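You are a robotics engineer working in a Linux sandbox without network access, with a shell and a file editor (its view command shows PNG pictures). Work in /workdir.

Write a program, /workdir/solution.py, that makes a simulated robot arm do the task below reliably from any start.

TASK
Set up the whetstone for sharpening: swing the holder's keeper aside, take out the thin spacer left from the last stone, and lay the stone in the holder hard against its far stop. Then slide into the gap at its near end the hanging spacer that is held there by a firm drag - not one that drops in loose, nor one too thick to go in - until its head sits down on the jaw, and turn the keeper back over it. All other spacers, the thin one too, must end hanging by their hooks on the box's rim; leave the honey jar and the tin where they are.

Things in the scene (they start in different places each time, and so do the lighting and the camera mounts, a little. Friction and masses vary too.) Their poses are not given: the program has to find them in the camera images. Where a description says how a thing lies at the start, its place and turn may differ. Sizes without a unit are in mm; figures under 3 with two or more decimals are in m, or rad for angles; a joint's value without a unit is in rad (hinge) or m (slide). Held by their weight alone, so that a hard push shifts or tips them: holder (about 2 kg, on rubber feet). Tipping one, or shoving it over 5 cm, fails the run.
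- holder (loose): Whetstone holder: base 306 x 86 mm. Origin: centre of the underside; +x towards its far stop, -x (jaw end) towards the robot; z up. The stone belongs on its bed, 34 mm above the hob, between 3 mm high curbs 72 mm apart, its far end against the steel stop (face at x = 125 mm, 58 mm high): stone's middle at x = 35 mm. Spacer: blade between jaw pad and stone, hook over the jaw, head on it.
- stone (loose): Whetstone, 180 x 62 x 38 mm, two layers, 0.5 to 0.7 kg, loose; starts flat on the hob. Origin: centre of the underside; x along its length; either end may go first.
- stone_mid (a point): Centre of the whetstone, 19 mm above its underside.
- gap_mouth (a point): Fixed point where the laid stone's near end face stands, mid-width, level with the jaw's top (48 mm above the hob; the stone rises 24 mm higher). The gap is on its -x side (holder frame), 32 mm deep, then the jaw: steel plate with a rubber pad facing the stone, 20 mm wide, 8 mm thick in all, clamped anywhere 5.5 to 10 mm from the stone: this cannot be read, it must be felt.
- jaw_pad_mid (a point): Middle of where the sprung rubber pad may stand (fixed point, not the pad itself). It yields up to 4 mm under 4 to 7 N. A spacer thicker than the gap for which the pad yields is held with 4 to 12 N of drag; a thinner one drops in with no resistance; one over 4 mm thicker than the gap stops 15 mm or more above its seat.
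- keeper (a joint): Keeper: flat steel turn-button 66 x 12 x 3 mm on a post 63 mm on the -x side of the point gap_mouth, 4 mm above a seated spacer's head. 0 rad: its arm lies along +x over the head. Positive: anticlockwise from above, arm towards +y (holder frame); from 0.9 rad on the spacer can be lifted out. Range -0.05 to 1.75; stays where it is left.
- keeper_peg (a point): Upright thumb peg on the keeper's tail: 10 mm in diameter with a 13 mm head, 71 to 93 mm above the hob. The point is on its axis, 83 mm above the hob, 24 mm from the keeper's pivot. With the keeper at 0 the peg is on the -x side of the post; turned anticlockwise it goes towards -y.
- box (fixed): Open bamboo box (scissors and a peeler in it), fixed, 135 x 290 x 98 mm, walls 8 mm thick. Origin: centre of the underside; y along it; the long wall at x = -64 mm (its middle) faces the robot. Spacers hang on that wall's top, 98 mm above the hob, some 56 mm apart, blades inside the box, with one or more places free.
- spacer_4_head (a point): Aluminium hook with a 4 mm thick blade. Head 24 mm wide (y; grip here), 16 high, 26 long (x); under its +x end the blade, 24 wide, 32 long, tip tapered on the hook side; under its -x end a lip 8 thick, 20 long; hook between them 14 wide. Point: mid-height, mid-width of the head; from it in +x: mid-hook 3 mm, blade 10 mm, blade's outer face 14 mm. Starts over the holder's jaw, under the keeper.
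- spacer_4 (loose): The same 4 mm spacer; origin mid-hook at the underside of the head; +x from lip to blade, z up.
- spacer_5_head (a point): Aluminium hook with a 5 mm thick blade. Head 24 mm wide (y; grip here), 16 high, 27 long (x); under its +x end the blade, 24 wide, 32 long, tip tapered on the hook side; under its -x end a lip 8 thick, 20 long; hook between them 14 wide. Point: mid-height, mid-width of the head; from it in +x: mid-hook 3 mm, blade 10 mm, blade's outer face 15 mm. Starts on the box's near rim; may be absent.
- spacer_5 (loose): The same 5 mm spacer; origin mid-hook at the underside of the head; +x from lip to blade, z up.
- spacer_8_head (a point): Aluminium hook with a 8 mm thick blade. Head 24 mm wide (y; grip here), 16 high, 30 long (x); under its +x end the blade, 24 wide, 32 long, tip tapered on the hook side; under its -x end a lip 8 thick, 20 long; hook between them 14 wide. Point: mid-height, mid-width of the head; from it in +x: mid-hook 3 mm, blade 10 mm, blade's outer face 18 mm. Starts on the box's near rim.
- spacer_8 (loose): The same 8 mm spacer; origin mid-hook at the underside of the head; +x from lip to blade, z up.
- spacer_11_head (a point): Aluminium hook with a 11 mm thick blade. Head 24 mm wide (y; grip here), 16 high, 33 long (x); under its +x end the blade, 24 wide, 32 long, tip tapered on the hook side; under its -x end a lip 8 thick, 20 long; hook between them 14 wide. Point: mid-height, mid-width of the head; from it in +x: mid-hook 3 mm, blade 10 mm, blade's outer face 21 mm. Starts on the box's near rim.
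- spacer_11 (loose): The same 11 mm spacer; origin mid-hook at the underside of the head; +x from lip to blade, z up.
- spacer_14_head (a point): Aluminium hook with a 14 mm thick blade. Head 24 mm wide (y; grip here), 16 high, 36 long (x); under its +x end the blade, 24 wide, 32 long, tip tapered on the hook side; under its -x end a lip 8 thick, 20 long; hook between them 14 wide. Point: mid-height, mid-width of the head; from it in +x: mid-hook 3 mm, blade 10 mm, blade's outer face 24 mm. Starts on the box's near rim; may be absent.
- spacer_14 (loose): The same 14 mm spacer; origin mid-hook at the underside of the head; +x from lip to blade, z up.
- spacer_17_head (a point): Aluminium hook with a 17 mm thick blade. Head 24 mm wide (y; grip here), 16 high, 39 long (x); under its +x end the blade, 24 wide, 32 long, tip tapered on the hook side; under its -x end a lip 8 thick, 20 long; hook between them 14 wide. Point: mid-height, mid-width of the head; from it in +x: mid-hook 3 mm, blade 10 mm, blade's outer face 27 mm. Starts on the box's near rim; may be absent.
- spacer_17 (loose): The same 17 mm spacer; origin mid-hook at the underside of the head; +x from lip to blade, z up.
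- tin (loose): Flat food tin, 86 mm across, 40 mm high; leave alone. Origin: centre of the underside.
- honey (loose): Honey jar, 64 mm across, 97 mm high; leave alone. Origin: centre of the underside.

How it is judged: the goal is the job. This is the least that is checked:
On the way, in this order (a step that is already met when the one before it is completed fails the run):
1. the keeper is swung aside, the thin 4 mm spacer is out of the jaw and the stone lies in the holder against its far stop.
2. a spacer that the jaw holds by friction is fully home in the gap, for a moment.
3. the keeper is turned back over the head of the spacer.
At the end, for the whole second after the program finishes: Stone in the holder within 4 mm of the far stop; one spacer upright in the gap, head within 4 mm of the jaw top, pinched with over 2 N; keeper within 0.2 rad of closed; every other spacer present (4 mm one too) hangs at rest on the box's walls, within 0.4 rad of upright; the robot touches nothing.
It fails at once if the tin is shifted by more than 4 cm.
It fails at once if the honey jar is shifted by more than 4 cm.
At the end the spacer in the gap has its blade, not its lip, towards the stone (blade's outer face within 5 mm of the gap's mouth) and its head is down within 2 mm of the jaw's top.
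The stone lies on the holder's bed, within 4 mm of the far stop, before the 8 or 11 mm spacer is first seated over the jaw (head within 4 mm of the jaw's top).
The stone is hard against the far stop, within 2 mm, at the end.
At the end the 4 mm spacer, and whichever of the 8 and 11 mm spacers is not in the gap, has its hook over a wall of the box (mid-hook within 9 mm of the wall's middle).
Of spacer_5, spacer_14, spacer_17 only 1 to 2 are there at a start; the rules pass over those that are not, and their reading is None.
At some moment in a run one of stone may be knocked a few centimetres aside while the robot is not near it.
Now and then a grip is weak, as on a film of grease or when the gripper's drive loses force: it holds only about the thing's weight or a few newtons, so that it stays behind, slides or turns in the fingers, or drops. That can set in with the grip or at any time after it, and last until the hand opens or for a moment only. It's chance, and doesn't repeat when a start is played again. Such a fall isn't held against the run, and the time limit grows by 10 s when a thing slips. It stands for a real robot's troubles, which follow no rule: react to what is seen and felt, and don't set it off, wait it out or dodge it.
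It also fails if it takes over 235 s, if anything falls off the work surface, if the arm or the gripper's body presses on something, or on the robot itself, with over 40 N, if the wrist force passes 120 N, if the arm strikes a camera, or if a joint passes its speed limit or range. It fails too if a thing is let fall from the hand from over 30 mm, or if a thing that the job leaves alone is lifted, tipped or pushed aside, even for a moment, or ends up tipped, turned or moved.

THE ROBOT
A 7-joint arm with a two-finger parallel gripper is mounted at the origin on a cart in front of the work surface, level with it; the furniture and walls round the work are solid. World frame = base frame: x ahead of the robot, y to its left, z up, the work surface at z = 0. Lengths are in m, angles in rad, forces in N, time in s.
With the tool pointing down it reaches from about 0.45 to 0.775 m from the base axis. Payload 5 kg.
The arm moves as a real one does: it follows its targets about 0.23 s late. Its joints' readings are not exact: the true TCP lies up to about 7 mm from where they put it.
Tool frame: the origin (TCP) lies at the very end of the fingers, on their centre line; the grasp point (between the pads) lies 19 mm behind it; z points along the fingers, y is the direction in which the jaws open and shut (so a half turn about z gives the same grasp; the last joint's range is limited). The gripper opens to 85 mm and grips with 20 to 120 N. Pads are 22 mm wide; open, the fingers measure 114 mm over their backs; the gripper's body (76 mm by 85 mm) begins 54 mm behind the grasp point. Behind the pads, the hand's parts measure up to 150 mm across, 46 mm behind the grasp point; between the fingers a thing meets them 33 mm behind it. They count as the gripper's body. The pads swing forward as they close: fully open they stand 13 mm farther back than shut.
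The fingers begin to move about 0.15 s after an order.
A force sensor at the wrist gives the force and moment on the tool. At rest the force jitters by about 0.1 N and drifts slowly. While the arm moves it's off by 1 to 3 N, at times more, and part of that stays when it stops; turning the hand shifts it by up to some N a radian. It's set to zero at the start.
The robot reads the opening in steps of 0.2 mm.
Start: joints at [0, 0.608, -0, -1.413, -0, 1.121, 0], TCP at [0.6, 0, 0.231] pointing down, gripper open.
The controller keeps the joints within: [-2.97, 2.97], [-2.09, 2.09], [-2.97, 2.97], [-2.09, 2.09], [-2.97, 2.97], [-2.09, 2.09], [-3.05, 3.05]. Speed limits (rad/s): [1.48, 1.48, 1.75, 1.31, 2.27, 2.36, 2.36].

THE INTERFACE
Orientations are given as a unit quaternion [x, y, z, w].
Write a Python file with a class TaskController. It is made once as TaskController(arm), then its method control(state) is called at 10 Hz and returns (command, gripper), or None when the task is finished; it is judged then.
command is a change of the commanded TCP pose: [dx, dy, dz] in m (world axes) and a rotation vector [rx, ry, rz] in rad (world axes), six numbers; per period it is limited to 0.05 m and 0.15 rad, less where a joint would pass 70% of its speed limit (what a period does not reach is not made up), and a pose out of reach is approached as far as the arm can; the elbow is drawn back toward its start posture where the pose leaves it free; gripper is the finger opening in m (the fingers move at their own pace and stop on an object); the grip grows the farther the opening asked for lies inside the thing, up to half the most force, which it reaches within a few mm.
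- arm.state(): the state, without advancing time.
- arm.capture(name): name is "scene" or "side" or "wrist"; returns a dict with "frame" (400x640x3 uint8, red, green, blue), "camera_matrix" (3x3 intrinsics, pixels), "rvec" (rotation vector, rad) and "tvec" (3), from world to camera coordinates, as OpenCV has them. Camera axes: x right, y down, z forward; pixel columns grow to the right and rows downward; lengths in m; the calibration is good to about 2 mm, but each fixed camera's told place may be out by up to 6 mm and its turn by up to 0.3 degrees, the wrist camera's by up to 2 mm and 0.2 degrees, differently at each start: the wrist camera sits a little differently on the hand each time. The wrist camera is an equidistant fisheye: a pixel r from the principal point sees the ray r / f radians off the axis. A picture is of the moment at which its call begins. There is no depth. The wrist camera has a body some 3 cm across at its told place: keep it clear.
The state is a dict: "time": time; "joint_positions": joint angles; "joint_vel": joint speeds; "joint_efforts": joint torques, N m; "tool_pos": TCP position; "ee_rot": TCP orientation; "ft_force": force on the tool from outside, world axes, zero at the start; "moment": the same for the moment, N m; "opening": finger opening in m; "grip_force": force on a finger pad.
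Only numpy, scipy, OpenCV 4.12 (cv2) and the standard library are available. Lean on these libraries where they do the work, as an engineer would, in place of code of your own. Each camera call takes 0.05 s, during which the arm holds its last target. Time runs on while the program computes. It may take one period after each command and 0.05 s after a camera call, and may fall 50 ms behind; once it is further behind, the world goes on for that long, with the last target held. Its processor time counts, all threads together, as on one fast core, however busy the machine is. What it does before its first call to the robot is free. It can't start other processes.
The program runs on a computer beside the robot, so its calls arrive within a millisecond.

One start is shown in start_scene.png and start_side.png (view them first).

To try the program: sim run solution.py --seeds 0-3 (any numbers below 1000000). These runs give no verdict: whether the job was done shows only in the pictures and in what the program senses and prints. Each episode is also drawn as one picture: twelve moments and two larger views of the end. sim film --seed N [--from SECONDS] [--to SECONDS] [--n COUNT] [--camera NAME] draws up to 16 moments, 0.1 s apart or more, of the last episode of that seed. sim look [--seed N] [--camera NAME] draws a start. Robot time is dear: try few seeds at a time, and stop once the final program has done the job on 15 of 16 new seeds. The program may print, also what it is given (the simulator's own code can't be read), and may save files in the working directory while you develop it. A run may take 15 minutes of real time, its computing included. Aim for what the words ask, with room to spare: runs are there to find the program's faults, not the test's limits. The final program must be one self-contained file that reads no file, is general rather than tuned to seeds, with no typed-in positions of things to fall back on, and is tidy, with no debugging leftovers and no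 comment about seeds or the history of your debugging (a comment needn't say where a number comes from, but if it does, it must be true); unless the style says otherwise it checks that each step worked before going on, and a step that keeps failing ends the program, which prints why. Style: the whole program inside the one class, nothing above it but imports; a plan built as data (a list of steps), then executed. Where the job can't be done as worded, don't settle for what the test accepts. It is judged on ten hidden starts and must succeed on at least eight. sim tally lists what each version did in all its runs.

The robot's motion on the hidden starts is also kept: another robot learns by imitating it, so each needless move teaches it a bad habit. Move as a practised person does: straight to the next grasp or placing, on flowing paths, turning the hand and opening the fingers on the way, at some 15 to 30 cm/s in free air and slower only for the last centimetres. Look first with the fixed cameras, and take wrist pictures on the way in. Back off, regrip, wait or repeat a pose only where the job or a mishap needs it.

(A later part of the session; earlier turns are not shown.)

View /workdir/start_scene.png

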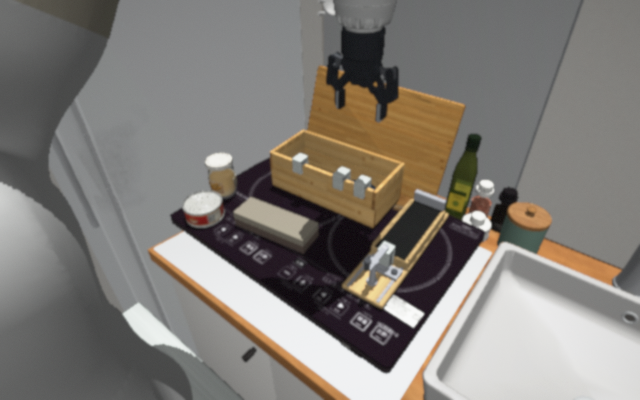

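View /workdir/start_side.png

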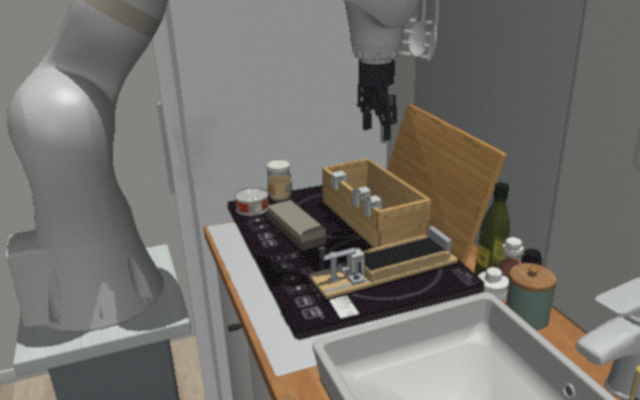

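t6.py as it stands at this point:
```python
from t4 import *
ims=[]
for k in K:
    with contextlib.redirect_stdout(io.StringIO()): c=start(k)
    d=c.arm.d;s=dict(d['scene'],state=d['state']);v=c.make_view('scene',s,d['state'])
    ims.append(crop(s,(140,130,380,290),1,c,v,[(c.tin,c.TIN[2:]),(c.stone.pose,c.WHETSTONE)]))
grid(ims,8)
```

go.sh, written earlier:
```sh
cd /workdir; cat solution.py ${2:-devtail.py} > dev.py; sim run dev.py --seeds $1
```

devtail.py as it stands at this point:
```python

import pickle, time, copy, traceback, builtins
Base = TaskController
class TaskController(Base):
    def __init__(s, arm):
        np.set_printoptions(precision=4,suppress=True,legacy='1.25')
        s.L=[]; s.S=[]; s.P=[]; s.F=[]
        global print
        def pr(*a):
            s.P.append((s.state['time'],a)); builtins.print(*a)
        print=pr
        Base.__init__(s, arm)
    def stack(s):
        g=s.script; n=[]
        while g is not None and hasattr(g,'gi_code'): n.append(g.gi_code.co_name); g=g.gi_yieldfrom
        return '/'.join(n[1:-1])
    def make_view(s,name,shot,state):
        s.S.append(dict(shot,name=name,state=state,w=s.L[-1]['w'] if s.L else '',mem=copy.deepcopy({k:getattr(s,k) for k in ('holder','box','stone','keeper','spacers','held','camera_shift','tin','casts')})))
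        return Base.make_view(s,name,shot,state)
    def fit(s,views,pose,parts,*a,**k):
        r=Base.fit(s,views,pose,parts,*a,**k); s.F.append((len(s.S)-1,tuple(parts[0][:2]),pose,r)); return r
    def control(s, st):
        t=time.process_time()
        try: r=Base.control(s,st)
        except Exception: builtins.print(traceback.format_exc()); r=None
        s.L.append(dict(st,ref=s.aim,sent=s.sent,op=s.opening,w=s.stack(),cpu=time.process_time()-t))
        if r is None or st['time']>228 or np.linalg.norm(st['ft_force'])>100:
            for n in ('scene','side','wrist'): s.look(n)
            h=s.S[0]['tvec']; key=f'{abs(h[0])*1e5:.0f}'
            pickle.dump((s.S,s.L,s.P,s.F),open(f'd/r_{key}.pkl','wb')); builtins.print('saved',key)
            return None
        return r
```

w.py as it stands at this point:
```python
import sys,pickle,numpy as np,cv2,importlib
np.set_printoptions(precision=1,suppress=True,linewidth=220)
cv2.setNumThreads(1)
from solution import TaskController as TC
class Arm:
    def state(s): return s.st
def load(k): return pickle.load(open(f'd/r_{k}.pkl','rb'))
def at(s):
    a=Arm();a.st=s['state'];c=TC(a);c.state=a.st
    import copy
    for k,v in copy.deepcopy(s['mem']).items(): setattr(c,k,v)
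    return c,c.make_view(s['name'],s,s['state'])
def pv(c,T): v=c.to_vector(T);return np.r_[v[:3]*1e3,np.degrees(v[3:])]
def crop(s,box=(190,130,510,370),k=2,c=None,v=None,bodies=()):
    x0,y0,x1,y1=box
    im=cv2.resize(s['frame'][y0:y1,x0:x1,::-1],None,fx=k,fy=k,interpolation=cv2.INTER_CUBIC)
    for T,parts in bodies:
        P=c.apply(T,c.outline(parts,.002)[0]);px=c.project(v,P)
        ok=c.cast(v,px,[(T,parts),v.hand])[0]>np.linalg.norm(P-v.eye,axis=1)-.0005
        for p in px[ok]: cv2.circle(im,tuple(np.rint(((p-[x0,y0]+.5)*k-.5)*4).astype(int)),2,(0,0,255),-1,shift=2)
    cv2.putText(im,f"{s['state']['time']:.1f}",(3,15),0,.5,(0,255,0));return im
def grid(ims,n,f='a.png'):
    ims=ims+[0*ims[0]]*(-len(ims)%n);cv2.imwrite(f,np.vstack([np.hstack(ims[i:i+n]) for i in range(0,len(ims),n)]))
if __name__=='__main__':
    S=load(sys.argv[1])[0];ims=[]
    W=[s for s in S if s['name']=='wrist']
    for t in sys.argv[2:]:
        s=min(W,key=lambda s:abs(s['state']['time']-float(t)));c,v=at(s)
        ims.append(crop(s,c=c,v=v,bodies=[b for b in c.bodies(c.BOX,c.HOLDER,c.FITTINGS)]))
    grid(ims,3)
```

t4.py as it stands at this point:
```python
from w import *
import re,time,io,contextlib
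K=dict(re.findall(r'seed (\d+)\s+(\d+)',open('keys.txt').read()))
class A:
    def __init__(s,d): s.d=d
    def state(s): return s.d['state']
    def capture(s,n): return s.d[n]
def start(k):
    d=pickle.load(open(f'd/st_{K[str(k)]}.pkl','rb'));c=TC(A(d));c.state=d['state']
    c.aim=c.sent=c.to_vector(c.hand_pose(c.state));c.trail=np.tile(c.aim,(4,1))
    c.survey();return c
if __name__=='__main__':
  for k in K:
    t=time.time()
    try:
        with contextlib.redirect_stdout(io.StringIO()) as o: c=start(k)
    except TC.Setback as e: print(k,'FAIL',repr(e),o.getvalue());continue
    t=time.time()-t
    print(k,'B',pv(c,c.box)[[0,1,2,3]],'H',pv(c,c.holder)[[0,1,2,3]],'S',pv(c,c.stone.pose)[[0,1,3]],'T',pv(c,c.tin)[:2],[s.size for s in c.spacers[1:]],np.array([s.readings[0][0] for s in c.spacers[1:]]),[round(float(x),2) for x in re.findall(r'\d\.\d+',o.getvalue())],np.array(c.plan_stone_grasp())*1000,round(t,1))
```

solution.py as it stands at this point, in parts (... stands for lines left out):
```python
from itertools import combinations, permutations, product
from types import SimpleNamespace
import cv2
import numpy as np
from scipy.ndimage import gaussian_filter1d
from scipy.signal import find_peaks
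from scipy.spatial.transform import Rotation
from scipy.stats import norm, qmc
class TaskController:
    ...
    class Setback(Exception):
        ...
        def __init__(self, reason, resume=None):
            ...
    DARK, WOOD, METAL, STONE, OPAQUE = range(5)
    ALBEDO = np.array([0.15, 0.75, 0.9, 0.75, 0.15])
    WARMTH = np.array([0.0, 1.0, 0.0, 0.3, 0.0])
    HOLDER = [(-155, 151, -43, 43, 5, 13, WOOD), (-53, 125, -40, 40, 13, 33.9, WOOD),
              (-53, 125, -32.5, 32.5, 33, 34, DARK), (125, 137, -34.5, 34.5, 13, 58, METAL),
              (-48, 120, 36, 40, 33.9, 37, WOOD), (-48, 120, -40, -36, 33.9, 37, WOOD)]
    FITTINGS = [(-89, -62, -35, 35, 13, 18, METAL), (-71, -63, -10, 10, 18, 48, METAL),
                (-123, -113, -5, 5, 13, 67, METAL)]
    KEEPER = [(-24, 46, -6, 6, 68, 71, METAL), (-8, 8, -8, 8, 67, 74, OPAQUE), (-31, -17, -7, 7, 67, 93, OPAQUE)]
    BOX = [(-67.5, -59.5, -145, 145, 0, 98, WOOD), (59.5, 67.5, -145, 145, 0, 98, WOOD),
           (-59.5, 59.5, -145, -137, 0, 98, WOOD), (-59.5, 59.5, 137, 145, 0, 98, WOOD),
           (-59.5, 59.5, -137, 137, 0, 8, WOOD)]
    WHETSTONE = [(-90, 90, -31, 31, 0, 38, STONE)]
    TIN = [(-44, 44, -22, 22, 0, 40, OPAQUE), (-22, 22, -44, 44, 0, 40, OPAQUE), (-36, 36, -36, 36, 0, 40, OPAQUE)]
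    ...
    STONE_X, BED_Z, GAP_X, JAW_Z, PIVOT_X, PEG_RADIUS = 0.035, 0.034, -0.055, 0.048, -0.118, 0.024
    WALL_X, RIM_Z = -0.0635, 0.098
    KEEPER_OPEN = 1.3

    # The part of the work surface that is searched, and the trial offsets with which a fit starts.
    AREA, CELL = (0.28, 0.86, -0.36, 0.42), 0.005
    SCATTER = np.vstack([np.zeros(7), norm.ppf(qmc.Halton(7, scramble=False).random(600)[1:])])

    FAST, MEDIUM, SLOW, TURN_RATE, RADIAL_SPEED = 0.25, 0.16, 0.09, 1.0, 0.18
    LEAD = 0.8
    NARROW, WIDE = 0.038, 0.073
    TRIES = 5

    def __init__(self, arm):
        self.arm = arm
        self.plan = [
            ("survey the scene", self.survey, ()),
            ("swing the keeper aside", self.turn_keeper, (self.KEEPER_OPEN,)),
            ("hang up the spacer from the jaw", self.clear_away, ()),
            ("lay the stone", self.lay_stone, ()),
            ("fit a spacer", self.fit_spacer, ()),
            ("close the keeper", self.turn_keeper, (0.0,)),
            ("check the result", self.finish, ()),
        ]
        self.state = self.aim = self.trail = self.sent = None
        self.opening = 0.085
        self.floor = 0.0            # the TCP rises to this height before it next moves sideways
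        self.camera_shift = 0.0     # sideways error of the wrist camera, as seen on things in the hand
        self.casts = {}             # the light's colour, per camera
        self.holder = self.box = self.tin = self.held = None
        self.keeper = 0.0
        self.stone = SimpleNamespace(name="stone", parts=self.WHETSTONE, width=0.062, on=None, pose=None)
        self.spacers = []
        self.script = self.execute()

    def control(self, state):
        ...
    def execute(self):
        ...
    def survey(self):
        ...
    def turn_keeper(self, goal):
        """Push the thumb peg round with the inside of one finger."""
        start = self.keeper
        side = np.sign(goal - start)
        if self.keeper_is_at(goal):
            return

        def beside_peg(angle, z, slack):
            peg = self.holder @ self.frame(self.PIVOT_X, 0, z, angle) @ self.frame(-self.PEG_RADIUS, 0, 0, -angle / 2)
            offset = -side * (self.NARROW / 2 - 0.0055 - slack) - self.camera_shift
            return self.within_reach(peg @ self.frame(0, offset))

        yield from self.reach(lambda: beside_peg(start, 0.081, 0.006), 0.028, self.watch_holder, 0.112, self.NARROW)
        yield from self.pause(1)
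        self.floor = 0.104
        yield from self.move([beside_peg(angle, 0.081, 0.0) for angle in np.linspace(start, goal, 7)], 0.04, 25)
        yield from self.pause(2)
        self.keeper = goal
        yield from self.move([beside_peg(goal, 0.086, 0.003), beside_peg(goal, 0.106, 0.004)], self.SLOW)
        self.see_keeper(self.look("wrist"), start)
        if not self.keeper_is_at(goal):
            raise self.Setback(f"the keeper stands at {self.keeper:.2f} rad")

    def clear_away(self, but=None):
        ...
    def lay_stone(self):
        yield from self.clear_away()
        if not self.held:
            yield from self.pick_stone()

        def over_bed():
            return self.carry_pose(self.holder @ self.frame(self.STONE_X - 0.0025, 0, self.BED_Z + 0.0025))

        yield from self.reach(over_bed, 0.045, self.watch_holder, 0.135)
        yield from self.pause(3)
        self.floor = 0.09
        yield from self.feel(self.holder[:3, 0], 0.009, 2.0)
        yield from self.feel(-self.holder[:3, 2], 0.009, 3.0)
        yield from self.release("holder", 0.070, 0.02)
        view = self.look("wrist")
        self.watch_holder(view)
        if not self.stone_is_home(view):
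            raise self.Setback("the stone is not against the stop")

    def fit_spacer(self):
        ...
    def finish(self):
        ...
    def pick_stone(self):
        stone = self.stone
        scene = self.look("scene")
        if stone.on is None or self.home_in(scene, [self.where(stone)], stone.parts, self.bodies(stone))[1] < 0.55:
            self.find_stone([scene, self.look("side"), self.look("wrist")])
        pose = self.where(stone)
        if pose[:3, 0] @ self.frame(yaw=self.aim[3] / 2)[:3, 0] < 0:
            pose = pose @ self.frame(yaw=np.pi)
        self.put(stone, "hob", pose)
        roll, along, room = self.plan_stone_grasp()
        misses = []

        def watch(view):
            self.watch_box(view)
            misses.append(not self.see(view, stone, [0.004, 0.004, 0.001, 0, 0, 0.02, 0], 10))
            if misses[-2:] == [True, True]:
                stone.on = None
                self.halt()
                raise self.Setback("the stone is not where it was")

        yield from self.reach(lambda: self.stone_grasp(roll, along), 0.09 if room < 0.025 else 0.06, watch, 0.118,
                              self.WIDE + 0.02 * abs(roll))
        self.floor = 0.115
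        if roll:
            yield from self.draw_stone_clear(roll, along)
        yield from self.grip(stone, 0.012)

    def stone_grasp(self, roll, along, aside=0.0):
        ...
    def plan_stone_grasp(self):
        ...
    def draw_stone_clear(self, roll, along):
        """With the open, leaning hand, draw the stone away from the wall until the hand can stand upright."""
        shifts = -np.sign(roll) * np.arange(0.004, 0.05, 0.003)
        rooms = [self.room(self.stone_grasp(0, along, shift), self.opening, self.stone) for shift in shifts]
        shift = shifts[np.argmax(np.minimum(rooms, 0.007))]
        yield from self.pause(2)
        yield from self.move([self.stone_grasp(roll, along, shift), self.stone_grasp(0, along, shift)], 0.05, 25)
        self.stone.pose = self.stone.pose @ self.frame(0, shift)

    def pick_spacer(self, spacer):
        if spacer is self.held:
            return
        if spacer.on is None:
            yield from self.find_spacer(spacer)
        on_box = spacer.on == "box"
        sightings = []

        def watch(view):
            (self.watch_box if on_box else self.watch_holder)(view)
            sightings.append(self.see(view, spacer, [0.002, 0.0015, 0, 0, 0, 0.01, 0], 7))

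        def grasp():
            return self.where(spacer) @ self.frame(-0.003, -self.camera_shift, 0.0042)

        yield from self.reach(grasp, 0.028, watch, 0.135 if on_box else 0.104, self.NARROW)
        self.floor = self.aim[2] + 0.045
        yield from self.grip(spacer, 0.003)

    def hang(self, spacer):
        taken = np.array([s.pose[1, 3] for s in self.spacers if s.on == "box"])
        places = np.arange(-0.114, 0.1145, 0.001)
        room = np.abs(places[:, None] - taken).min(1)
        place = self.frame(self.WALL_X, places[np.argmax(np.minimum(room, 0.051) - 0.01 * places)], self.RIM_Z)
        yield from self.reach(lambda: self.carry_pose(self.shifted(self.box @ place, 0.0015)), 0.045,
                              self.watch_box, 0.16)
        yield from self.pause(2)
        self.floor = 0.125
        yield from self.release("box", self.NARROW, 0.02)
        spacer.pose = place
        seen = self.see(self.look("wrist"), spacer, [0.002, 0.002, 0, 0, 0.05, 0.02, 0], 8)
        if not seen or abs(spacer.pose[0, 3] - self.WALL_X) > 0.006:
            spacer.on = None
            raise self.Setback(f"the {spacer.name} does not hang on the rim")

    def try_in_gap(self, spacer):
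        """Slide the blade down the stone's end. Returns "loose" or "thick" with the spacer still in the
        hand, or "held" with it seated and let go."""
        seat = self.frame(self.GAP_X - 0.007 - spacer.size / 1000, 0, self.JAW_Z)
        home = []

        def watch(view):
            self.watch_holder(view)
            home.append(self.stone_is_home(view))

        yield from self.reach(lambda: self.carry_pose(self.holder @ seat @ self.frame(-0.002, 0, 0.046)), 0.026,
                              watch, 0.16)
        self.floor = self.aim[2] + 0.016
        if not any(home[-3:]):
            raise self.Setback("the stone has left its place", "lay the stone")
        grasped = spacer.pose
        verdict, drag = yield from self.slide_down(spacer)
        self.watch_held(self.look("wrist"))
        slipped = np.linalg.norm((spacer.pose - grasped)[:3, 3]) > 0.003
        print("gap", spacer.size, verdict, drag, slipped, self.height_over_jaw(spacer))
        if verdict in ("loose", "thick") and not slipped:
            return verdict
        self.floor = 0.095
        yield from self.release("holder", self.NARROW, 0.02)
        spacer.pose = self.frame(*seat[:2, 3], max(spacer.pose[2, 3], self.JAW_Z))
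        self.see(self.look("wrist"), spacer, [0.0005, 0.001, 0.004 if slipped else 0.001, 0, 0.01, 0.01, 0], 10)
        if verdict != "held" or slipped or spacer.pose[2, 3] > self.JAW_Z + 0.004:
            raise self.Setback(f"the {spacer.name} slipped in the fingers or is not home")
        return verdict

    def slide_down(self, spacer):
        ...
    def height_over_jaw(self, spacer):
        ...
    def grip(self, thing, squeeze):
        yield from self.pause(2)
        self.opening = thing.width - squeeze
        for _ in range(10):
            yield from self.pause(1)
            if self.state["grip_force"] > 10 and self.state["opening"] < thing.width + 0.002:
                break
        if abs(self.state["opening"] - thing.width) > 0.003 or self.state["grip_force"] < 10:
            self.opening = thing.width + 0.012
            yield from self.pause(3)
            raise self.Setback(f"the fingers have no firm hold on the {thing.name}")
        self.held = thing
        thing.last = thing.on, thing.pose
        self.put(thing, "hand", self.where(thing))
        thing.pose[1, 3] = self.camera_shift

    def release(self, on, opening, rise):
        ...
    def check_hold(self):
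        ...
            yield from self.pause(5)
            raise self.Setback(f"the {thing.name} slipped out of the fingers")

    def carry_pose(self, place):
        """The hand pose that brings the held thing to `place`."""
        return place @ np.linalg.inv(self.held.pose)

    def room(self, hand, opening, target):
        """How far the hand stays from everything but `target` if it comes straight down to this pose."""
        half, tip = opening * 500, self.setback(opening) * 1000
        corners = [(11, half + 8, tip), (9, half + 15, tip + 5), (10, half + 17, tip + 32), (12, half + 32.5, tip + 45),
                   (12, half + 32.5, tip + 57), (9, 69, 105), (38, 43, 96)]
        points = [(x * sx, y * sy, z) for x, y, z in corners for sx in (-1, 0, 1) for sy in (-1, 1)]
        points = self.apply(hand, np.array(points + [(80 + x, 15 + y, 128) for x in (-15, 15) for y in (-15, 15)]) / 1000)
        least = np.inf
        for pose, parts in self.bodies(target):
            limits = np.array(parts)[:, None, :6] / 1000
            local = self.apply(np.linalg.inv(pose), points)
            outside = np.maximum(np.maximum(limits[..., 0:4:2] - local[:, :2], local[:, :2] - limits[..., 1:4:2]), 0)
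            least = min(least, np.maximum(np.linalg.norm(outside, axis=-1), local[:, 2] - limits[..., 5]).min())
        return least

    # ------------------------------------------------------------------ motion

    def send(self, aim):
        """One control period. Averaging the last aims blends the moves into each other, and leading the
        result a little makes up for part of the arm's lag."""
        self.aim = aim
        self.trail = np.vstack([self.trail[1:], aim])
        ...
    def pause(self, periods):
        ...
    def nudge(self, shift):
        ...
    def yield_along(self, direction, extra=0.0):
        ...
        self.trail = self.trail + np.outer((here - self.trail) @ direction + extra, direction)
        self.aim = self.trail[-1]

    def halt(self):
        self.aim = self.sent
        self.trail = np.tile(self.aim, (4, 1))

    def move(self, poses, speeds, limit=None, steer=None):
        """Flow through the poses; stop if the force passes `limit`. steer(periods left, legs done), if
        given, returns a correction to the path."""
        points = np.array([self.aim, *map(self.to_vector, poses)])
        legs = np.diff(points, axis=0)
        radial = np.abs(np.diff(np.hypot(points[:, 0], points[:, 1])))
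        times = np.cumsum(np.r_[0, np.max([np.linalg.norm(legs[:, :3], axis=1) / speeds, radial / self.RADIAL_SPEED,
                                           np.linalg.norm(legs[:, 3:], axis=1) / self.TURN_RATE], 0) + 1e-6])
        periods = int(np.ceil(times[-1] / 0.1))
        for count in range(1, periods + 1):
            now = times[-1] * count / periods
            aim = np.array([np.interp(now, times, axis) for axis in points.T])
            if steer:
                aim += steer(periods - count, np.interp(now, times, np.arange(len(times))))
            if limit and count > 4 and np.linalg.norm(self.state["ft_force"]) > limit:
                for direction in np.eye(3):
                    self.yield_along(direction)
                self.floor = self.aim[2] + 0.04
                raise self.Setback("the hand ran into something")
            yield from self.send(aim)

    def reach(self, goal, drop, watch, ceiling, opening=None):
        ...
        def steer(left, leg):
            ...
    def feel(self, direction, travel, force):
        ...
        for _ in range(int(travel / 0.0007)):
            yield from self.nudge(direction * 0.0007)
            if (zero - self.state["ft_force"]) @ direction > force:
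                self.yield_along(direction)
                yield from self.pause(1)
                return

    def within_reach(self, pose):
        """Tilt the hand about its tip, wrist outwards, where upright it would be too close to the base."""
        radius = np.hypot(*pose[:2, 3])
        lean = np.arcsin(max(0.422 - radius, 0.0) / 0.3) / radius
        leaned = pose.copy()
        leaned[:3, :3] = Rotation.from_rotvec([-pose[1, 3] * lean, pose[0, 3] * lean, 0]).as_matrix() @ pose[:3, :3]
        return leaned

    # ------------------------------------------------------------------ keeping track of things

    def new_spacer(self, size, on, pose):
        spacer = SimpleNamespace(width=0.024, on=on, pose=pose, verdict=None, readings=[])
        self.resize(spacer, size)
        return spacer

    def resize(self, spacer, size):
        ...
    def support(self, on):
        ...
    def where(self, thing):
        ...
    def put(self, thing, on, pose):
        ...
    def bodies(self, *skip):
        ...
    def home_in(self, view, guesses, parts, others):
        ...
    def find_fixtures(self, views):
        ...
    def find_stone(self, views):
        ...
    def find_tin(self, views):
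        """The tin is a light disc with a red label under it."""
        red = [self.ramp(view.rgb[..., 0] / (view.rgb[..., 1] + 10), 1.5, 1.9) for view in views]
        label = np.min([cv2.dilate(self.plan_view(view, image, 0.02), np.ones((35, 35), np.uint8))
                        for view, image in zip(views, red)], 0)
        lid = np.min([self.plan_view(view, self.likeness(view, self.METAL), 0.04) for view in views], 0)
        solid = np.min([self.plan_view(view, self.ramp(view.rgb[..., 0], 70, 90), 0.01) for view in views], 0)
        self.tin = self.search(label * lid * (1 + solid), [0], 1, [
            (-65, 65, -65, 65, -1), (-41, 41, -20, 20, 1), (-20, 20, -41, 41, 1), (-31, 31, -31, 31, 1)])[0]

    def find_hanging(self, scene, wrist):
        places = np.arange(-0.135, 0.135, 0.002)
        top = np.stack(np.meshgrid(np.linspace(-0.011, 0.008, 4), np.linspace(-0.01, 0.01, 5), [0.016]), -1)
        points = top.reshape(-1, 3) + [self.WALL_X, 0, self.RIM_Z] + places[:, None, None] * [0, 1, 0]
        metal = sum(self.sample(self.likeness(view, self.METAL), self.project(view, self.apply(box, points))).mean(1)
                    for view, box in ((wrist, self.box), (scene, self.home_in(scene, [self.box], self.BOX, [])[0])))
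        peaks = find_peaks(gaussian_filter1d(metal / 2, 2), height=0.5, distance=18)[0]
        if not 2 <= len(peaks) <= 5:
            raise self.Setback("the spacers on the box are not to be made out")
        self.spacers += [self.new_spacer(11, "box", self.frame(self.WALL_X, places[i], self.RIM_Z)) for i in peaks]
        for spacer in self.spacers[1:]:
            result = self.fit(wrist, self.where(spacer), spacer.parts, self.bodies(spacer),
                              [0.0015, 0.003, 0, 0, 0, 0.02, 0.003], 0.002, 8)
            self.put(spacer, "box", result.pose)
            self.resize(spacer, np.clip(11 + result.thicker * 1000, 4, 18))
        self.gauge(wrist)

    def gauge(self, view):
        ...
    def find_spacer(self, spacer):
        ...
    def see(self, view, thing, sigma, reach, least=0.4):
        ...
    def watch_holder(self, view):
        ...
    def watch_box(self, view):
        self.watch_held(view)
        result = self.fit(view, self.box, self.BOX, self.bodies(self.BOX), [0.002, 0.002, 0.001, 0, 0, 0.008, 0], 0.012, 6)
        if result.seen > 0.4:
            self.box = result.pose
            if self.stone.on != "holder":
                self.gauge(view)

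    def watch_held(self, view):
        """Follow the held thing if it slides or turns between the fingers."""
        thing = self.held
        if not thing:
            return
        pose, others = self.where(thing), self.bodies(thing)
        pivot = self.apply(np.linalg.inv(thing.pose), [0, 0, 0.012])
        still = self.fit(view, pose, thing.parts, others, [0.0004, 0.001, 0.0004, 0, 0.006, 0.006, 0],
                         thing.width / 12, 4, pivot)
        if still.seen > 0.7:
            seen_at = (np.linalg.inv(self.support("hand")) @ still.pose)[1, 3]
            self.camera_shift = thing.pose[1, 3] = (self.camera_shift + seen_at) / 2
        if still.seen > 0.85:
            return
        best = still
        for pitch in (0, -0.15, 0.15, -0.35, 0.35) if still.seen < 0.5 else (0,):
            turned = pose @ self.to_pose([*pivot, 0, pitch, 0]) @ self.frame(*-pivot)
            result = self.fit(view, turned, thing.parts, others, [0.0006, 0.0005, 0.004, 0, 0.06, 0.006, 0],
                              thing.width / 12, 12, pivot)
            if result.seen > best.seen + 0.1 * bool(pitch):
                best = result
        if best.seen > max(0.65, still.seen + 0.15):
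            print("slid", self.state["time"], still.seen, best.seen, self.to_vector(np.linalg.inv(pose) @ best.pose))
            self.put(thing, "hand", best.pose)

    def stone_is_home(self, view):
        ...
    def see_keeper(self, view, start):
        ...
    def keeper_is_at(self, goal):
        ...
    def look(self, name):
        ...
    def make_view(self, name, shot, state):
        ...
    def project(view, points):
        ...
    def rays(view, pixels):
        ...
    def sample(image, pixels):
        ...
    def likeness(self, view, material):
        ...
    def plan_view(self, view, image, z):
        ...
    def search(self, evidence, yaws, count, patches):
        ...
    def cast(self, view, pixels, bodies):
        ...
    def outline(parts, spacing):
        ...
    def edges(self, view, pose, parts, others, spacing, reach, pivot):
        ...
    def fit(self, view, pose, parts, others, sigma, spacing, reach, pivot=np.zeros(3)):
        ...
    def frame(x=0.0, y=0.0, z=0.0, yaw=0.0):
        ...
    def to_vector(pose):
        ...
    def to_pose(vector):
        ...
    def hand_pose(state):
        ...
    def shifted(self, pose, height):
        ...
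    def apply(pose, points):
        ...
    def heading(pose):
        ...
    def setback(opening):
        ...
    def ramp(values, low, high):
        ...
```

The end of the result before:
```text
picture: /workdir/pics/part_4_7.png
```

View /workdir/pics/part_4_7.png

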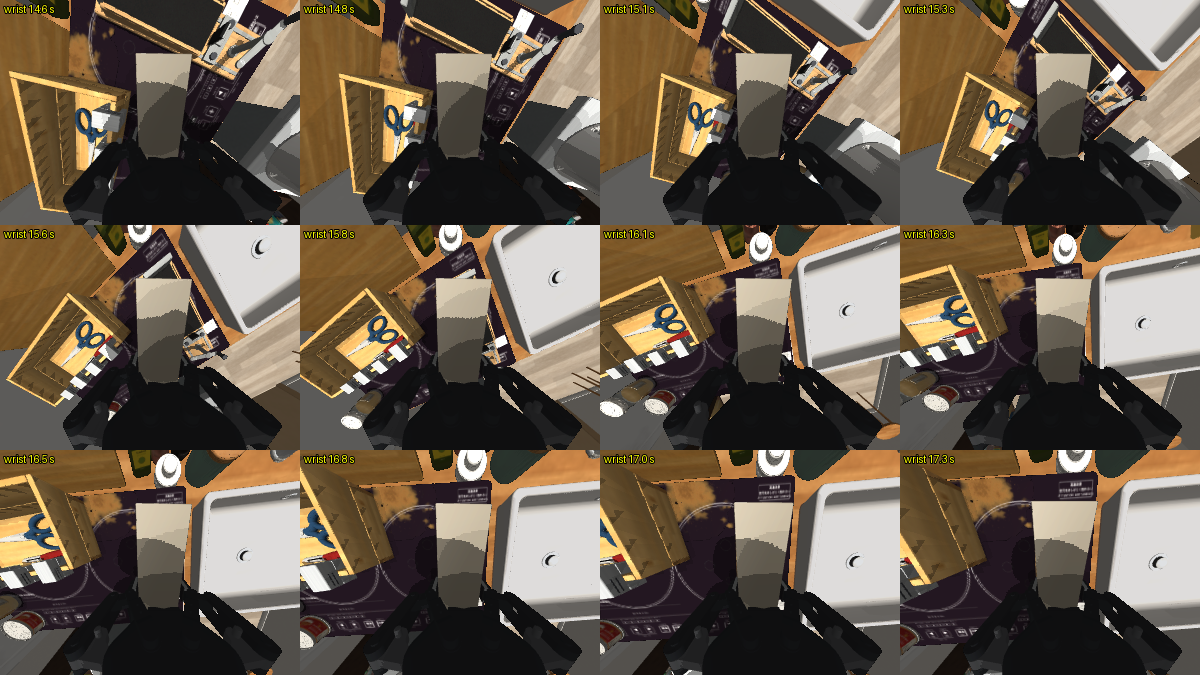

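```bash
cd /workdir; python3 - <<'E'
s=open('solution.py').read()
def rep(a,b,new):
    global s
    i=s.index(a);j=s.index(b,i);s=s[:i]+new+s[j:]
def r(a,b):
    global s
    assert s.count(a)==1,(a,s.count(a));s=s.replace(a,b)
rep('        roll, along, room = self.plan_stone_grasp()','    def pick_spacer','''        along, room = self.plan_stone_grasp(pose)
        if room < self.MARGIN:
            yield from self.slide_stone_clear()
            along, room = self.plan_stone_grasp(self.where(stone))
            if room < self.MARGIN / 2:
                raise self.Setback("there is no room for the hand at the stone")
        yield from self.reach(lambda: self.stone_grasp(self.where(stone), along), 0.085 if room < 0.025 else 0.06,
                              self.watch_stone, 0.12, self.WIDE)
        self.floor = 0.115
        yield from self.grip(stone, 0.012)

    def stone_grasp(self, pose, along):
        return self.within_reach(pose @ self.frame(along, -self.camera_shift, 0.003))

    def plan_stone_grasp(self, pose):
        """The place nearest the stone's middle that leaves the hand room beside the box, and that room."""
        places = (0, -0.008, 0.008, -0.016, 0.016)
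        rooms = [self.room(self.hand_points(self.stone_grasp(pose, along), self.WIDE)) for along in places]
        best = np.argmax(np.minimum(rooms, self.MARGIN + 0.002))
        return places[best], rooms[best]

    def slide_stone_clear(self):
        """Press on the stone with the fingertips and slide it the shortest way to where it can be gripped."""
        stone, opening = self.stone, 0.016
        rim = self.apply(self.where(stone), self.outline(stone.parts, 0.02)[0])
        rim = rim[rim[:, 2] > self.where(stone)[2, 3] + 0.03] - [0, 0, 0.03]
        for length, bearing in product(np.arange(0.01, 0.07, 0.006), np.arange(0, 2 * np.pi, np.pi / 8)):
            shift = length * np.array([np.cos(bearing), np.sin(bearing), 0])
            grasp = self.stone_grasp(self.frame(*shift) @ self.where(stone), 0)
            if (self.room(self.hand_points(grasp, self.WIDE)) > self.MARGIN + 0.005
                    and self.room(rim + shift) >= min(self.room(rim), 0.015)):
                break
        else:
            raise self.Setback("there is no free place to slide the stone to")
        yield from self.reach(lambda: self.within_reach(self.where(stone) @ self.frame(z=0.042)), 0.04,
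                              self.watch_stone, 0.13, opening)
        zero, start, down = self.state["ft_force"], self.state["tool_pos"], np.array([0, 0, -1.0])
        yield from self.feel(down, 0.010, 5.0)
        periods = int(length / 0.004) + 1
        for count in range(periods + 3):
            press = np.clip((20 - (self.state["ft_force"] - zero)[2]) * 5e-6, -0.0003, 0.0003)
            yield from self.nudge(shift / periods * (count < periods) + down * press)
        self.stone.pose = self.frame(*(self.state["tool_pos"] - start)[:2]) @ self.stone.pose
        yield from self.move([self.shifted(self.to_pose(self.aim), 0.012)], self.SLOW)
        self.opening, self.floor = self.WIDE, 0.0
        yield from self.pause(3)
        self.watch_stone(self.look("wrist"), 1)

''')
r('''        misses = []
''','') if '        misses = []\n' in s else None
rep('    def room(self','    # ------------------------------------------------------------------ motion','''    def hand_points(self, hand, opening):
        """The outer corners of the fingers, their linkage, the gripper's body and the wrist camera."""
        half, tip = opening * 500, self.setback(opening) * 1000
        corners = [(11, half + 8, tip), (9, half + 15, tip + 5), (10, half + 17, tip + 32), (13, half + 32.5, tip + 45),
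                   (13, half + 32.5, tip + 57), (9, 69, 105), (38, 43, 96)]
        points = [(x * sx, y * sy, z) for x, y, z in corners for sx in (-1, 0, 1) for sy in (-1, 1)]
        points += [(80 + x, 15 + y, 128) for x in (-15, 15) for y in (-15, 15)]
        return self.apply(hand, np.array(points) / 1000)

    def room(self, points):
        """How far these points stay from everything but the stone if they come straight down to where they are."""
        least = np.inf
        for pose, parts in self.bodies(self.stone):
            limits = np.array(parts)[:, None, :6] / 1000
            local = self.apply(np.linalg.inv(pose), points)
            outside = np.maximum(np.maximum(limits[..., 0:4:2] - local[:, :2], local[:, :2] - limits[..., 1:4:2]), 0)
            least = min(least, np.maximum(np.linalg.norm(outside, axis=-1), local[:, 2] - limits[..., 5]).min())
        return least

''')
r("    NARROW, WIDE = 0.038, 0.073\n","    NARROW, WIDE = 0.038, 0.073\n    MARGIN = 0.006\n")
rep('    def move(self','    def feel(','''    def guard(self, zero, limit):
        if np.linalg.norm(self.state["ft_force"] - zero) > limit:
            for direction in np.eye(3):
                self.yield_along(direction, 0.002 * direction[2])
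            raise self.Setback("the hand ran into something")

    def move(self, poses, speeds, steer=None):
        """Flow through the poses. steer(periods left, legs done), if given, is called every period and may
        return a correction to the path."""
        points = np.array([self.aim, *map(self.to_vector, poses)])
        legs = np.diff(points, axis=0)
        radial = np.abs(np.diff(np.hypot(points[:, 0], points[:, 1])))
        times = np.cumsum(np.r_[0, np.max([np.linalg.norm(legs[:, :3], axis=1) / speeds, radial / self.RADIAL_SPEED,
                                           np.linalg.norm(legs[:, 3:], axis=1) / self.TURN_RATE], 0) + 1e-6])
        periods = int(np.ceil(times[-1] / 0.1))
        for count in range(1, periods + 1):
            now = times[-1] * count / periods
            aim = np.array([np.interp(now, times, axis) for axis in points.T])
            correction = steer(periods - count, np.interp(now, times, np.arange(len(times)))) if steer else None
            yield from self.send(aim if correction is None else aim + correction)

    def reach(self, goal, drop, watch, ceiling, opening=None, settle=2):
        """Rise clear, arch over at no less than `ceiling` and come in along the fingers for the last `drop`
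        to goal(), which is kept up to date by showing wrist pictures to watch() on the way."""
        end = self.to_vector(goal())
        first, last = self.aim.copy(), self.to_vector(self.within_reach(goal() @ self.frame(z=drop)))
        first[2] = max(first[2], self.floor)
        arch = first + np.outer([0.08, 0.92], last - first)
        if np.linalg.norm((last - first)[:2]) > 0.03:
            arch[:, 2] = np.maximum(arch[:, 2], ceiling)
        elif first[2] < last[2]:
            first[2] = arch[:, 2] = last[2]
        correction, forces = np.zeros(6), []

        def steer(left, leg):
            if leg < 4.2 or len(forces) < 2:
                forces.append(self.state["ft_force"])
            if len(forces) > 5:
                self.guard(np.median(forces[-4:], 0), 8)
            if opening and leg > 1.5:
                self.opening = opening
            if left % 3 == 0 and leg > 1:
                watch(self.look("wrist"))
                correction[:] = self.to_vector(goal()) - end
            return correction * np.clip(leg - 2, 0, 1)

        self.floor = last[2]
        poses = [self.to_pose(vector) for vector in (first, *arch, last, end)]
        yield from self.move(poses, np.array([self.MEDIUM, 0.2, self.FAST, self.MEDIUM, self.SLOW]), steer)
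        for _ in range(settle):
            self.guard(np.median(forces[-4:], 0), 8)
            yield from self.pause(1)

''')
rep('    def within_reach','    # ------------------------------------------------------------------ keeping','''    def within_reach(self, pose):
        """Tilt the hand about its tip, wrist outwards, if the wrist would come too close to the shoulder."""
        wrist = self.apply(pose, [0, 0, self.HAND_LENGTH])
        short = self.NEAREST_WRIST - np.linalg.norm(wrist - [0, 0, self.SHOULDER_Z])
        axis = np.array([-wrist[1], wrist[0], 0]) / np.hypot(*wrist[:2])
        tilted = pose.copy()
        tilted[:3, :3] = Rotation.from_rotvec(axis * max(short, 0) / self.HAND_LENGTH).as_matrix() @ pose[:3, :3]
        return tilted

''')
r("    LEAD = 0.8\n","    LEAD = 0.8\n    HAND_LENGTH, SHOULDER_Z, NEAREST_WRIST = 0.3, 0.36, 0.42\n")
r("0.112, self.NARROW)\n        yield from self.pause(1)\n","0.112, self.NARROW, 1)\n")
r("for angle in np.linspace(start, goal, 7)], 0.04, 25)","for angle in np.linspace(start, goal, 7)], 0.04,\n                             lambda *_: self.guard(0, 25))")
r("self.watch_holder, 0.135)\n        yield from self.pause(3)\n","self.watch_holder, 0.135, settle=3)\n")
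r("self.watch_box, 0.16)\n        yield from self.pause(2)\n","self.watch_box, 0.16)\n")
r("watch, 0.16)\n        self.floor = self.aim[2] + 0.016","watch, 0.16, settle=0)\n        self.floor = self.aim[2] + 0.016")
r("        yield from self.pause(2)\n        self.opening = thing.width - squeeze","        self.opening = thing.width - squeeze")
r("yield from self.grip(spacer, 0.003)","yield from self.grip(spacer, 0.0018)")
r('''    def watch_held(self''','''    def watch_stone(self, view, patience=2):
        self.watch_box(view)
        seen = self.see(view, self.stone, [0.004, 0.004, 0.001, 0, 0, 0.02, 0], 10)
        self.stone.misses = 0 if seen else self.stone.misses + 1
        if self.stone.misses >= patience:
            self.stone.on, self.stone.misses = None, 0
            self.halt()
            raise self.Setback("the stone is not where it was")

    def watch_held(self''')
r("on=None, pose=None)","on=None, pose=None, misses=0)")
rep("        still = self.fit(view, pose","        best = still",'''        if thing is self.stone:
            sigma, reach = [0.003, 0.001, 0.001, 0, 0.008, 0.004, 0], 12
        else:
            sigma, reach = [0.0004, 0.001, 0.0004, 0, 0.006, 0.006, 0], 4
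        still = self.fit(view, pose, thing.parts, others, sigma, min(thing.width / 12, 0.003), reach, pivot)
        if still.seen > 0.7:
            x, y, _ = (np.linalg.inv(self.support("hand")) @ still.pose)[:3, 3]
            self.camera_shift = thing.pose[1, 3] = (self.camera_shift + y) / 2
            if thing is self.stone:
                thing.pose[0, 3] = x
        if still.seen > 0.85:
            return
''')
r("[0.0006, 0.0005, 0.004, 0, 0.06, 0.006, 0]","[sigma[0], 0.0005, 0.004, 0, 0.06, 0.004, 0]")
rep("        lid = np.min([self.plan_view(view, self.likeness(view, self.METAL), 0.04)","    def find_hanging",'''        lid = np.min([self.plan_view(view, self.likeness(view, self.METAL), 0.04) for view in views], 0)
        wall = np.min([self.plan_view(view, np.maximum(image, self.ramp(view.light, 70, 90)), 0.005)
                       for view, image in zip(views, red)], 0)
        self.tin = self.search(label * lid * wall, [0], 1, [
            (-65, 65, -65, 65, -1), (-41, 41, -20, 20, 1), (-20, 20, -41, 41, 1), (-31, 31, -31, 31, 1)])[0]

''')
open('solution.py','w').write(s)
E
cat > devtail.py <<'E'

import pickle, time, copy, traceback, builtins
Base = TaskController
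class TaskController(Base):
    def __init__(s, arm):
        np.set_printoptions(precision=4,suppress=True,legacy='1.25')
        s.L=[]; s.S=[]; s.P=[]; s.F=[]; s.f=None; s.w=''; s.n=0
        global print
        def pr(*a):
            s.P.append((s.state['time'],a)); builtins.print(*[round(x,4) if isinstance(x,float) else x for x in a])
        print=pr
        Base.__init__(s, arm)
    def stack(s):
        g=s.script; n=[]
        while g is not None and hasattr(g,'gi_code'): n.append(g.gi_code.co_name); g=g.gi_yieldfrom
        return '/'.join(n[1:-1])
    def make_view(s,name,shot,state):
        if s.f is None:
            key=f"{abs(shot['tvec'][0])*1e5:.0f}"; s.f=open(f'd/r_{key}.pkl','wb'); builtins.print('log',key)
        s.n+=1
        s.S.append(dict(shot,name=name,state=state,w=s.w,mem=pickle.loads(pickle.dumps({k:getattr(s,k) for k in ('holder','box','stone','keeper','spacers','held','camera_shift','tin','casts')}))))
        return Base.make_view(s,name,shot,state)
    def fit(s,view,pose,parts,*a,**k):
        r=Base.fit(s,view,pose,parts,*a,**k); s.F.append((s.n-1,tuple(parts[0][:2]),pose,r)); return r
    def tamper(s,st,r): return r
    def control(s, st):
        t=time.process_time()
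        try: r=s.tamper(st,Base.control(s,st))
        except Exception: builtins.print(traceback.format_exc()); r=None
        s.w=s.stack()
        s.L.append(dict(st,ref=s.aim,sent=s.sent,op=s.opening,w=s.w,cpu=time.process_time()-t))
        if s.held and st['grip_force']<12 and 'grip' not in s.w: builtins.print('  weak',round(st['time'],1),s.held.name,round(st['grip_force'],1),st['opening'])
        if r is None:
            for n in ('scene','side','wrist'): s.look(n)
        pickle.dump((s.S,s.L,s.P,s.F),s.f); s.f.flush(); s.L=[]; s.S=[]; s.P=[]; s.F=[]
        return r
E
cat > ld.py <<'E'
import pickle
def load(k):
    f=open(f'd/r_{k}.pkl','rb');o=[[],[],[],[]]
    while True:
        try:
            for a,b in zip(o,pickle.load(f)): a+=b
        except Exception: return o
E
sed -i "s/^def load.*/from ld import load/" w.py; sed -i "s/^S,L,P,F=.*/from ld import load;S,L,P,F=load(sys.argv[1])/" lg.py
sed -i 's/c.plan_stone_grasp()/c.plan_stone_grasp(c.stone.pose)/' t4.py; python3 t6.py && sh go.sh 7,37,10,35
```

View /workdir/a.png

```text
seed 7: ran (30.91 s, 0.36 s of it while the program computed)
  peaks (forces smoothed over 0.04 s; joint_speed as a share of its limit): {'wrist_N': 42.29, 'joint_speed': 0.41}
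  printed:
    log 30828
    fix 0.8021 0.8121 0.7928
    stone 0.643
    keeper 1.2353 0.7234
    14.6 s, lay the stone: the stone is not where it was
    stone 0.5136
    18.2 s, lay the stone: the stone is not where it was
    stone 0.536
    22.0 s, lay the stone: the stone is not where it was
    stone 0.5005
    25.8 s, lay the stone: the stone is not where it was
    stone 0.5138
    29.4 s, lay the stone: the stone is not where it was
    Giving up: could not lay the stone.
seed 37: ran (27.49 s, 0.19 s of it while the program computed)
  peaks (forces smoothed over 0.04 s; joint_speed as a share of its limit): {'wrist_N': 50.05, 'joint_speed': 0.41}
  printed:
    log 31375
    fix 0.8853 0.8124 0.8279
    stone 0.5794
    keeper 1.23 0.766
    13.6 s, lay the stone: the stone is not where it was
    stone 0.5423
    16.7 s, lay the stone: the stone is not where it was
    stone 0.5196
    19.8 s, lay the stone: the stone is not where it was
    stone 0.5036
    22.9 s, lay the stone: the stone is not where it was
    stone 0.5326
    26.0 s, lay the stone: the stone is not where it was
    Giving up: could not lay the stone.
seed 10: ran (34.48 s, 0.42 s of it while the program computed)
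  peaks (forces smoothed over 0.04 s; joint_speed as a share of its limit): {'wrist_N': 37.72, 'joint_speed': 0.45}
  printed:
    log 31276
    fix 0.8058 0.7854 0.7737
    stone 0.5399
    keeper 1.162 0.6013
    slid 6.975 0.6485 0.8738 [-0.0004  0.0019 -0.0012  0.0015  0.0129  0.    ]
    stone 0.4705
    13.3 s, lay the stone: the stone is not where it was
    stone 0.6635
    gap 8 held 5.1861 False 0.0005
    keeper 0.0249 0.8837
seed 35: ran (41.53 s, 0.28 s of it while the program computed)
  peaks (forces smoothed over 0.04 s; joint_speed as a share of its limit): {'wrist_N': 34.49, 'joint_speed': 0.46}
  printed:
    log 30500
    fix 0.7035 0.623 0.8965
    stone 0.8484
    keeper 1.2255 0.7234
    gap 8 loose 0.1623 False 0.0042
    gap 11 held 5.3602 False 0.0001
    keeper 0.0167 0.9259
seed 7 drawn, picture: /workdir/pics/film_70_7.png
seed 10 drawn, picture: /workdir/pics/film_70_10.png
seed 35 drawn, picture: /workdir/pics/film_70_35.png
seed 37 drawn, picture: /workdir/pics/film_70_37.png
4 run
```

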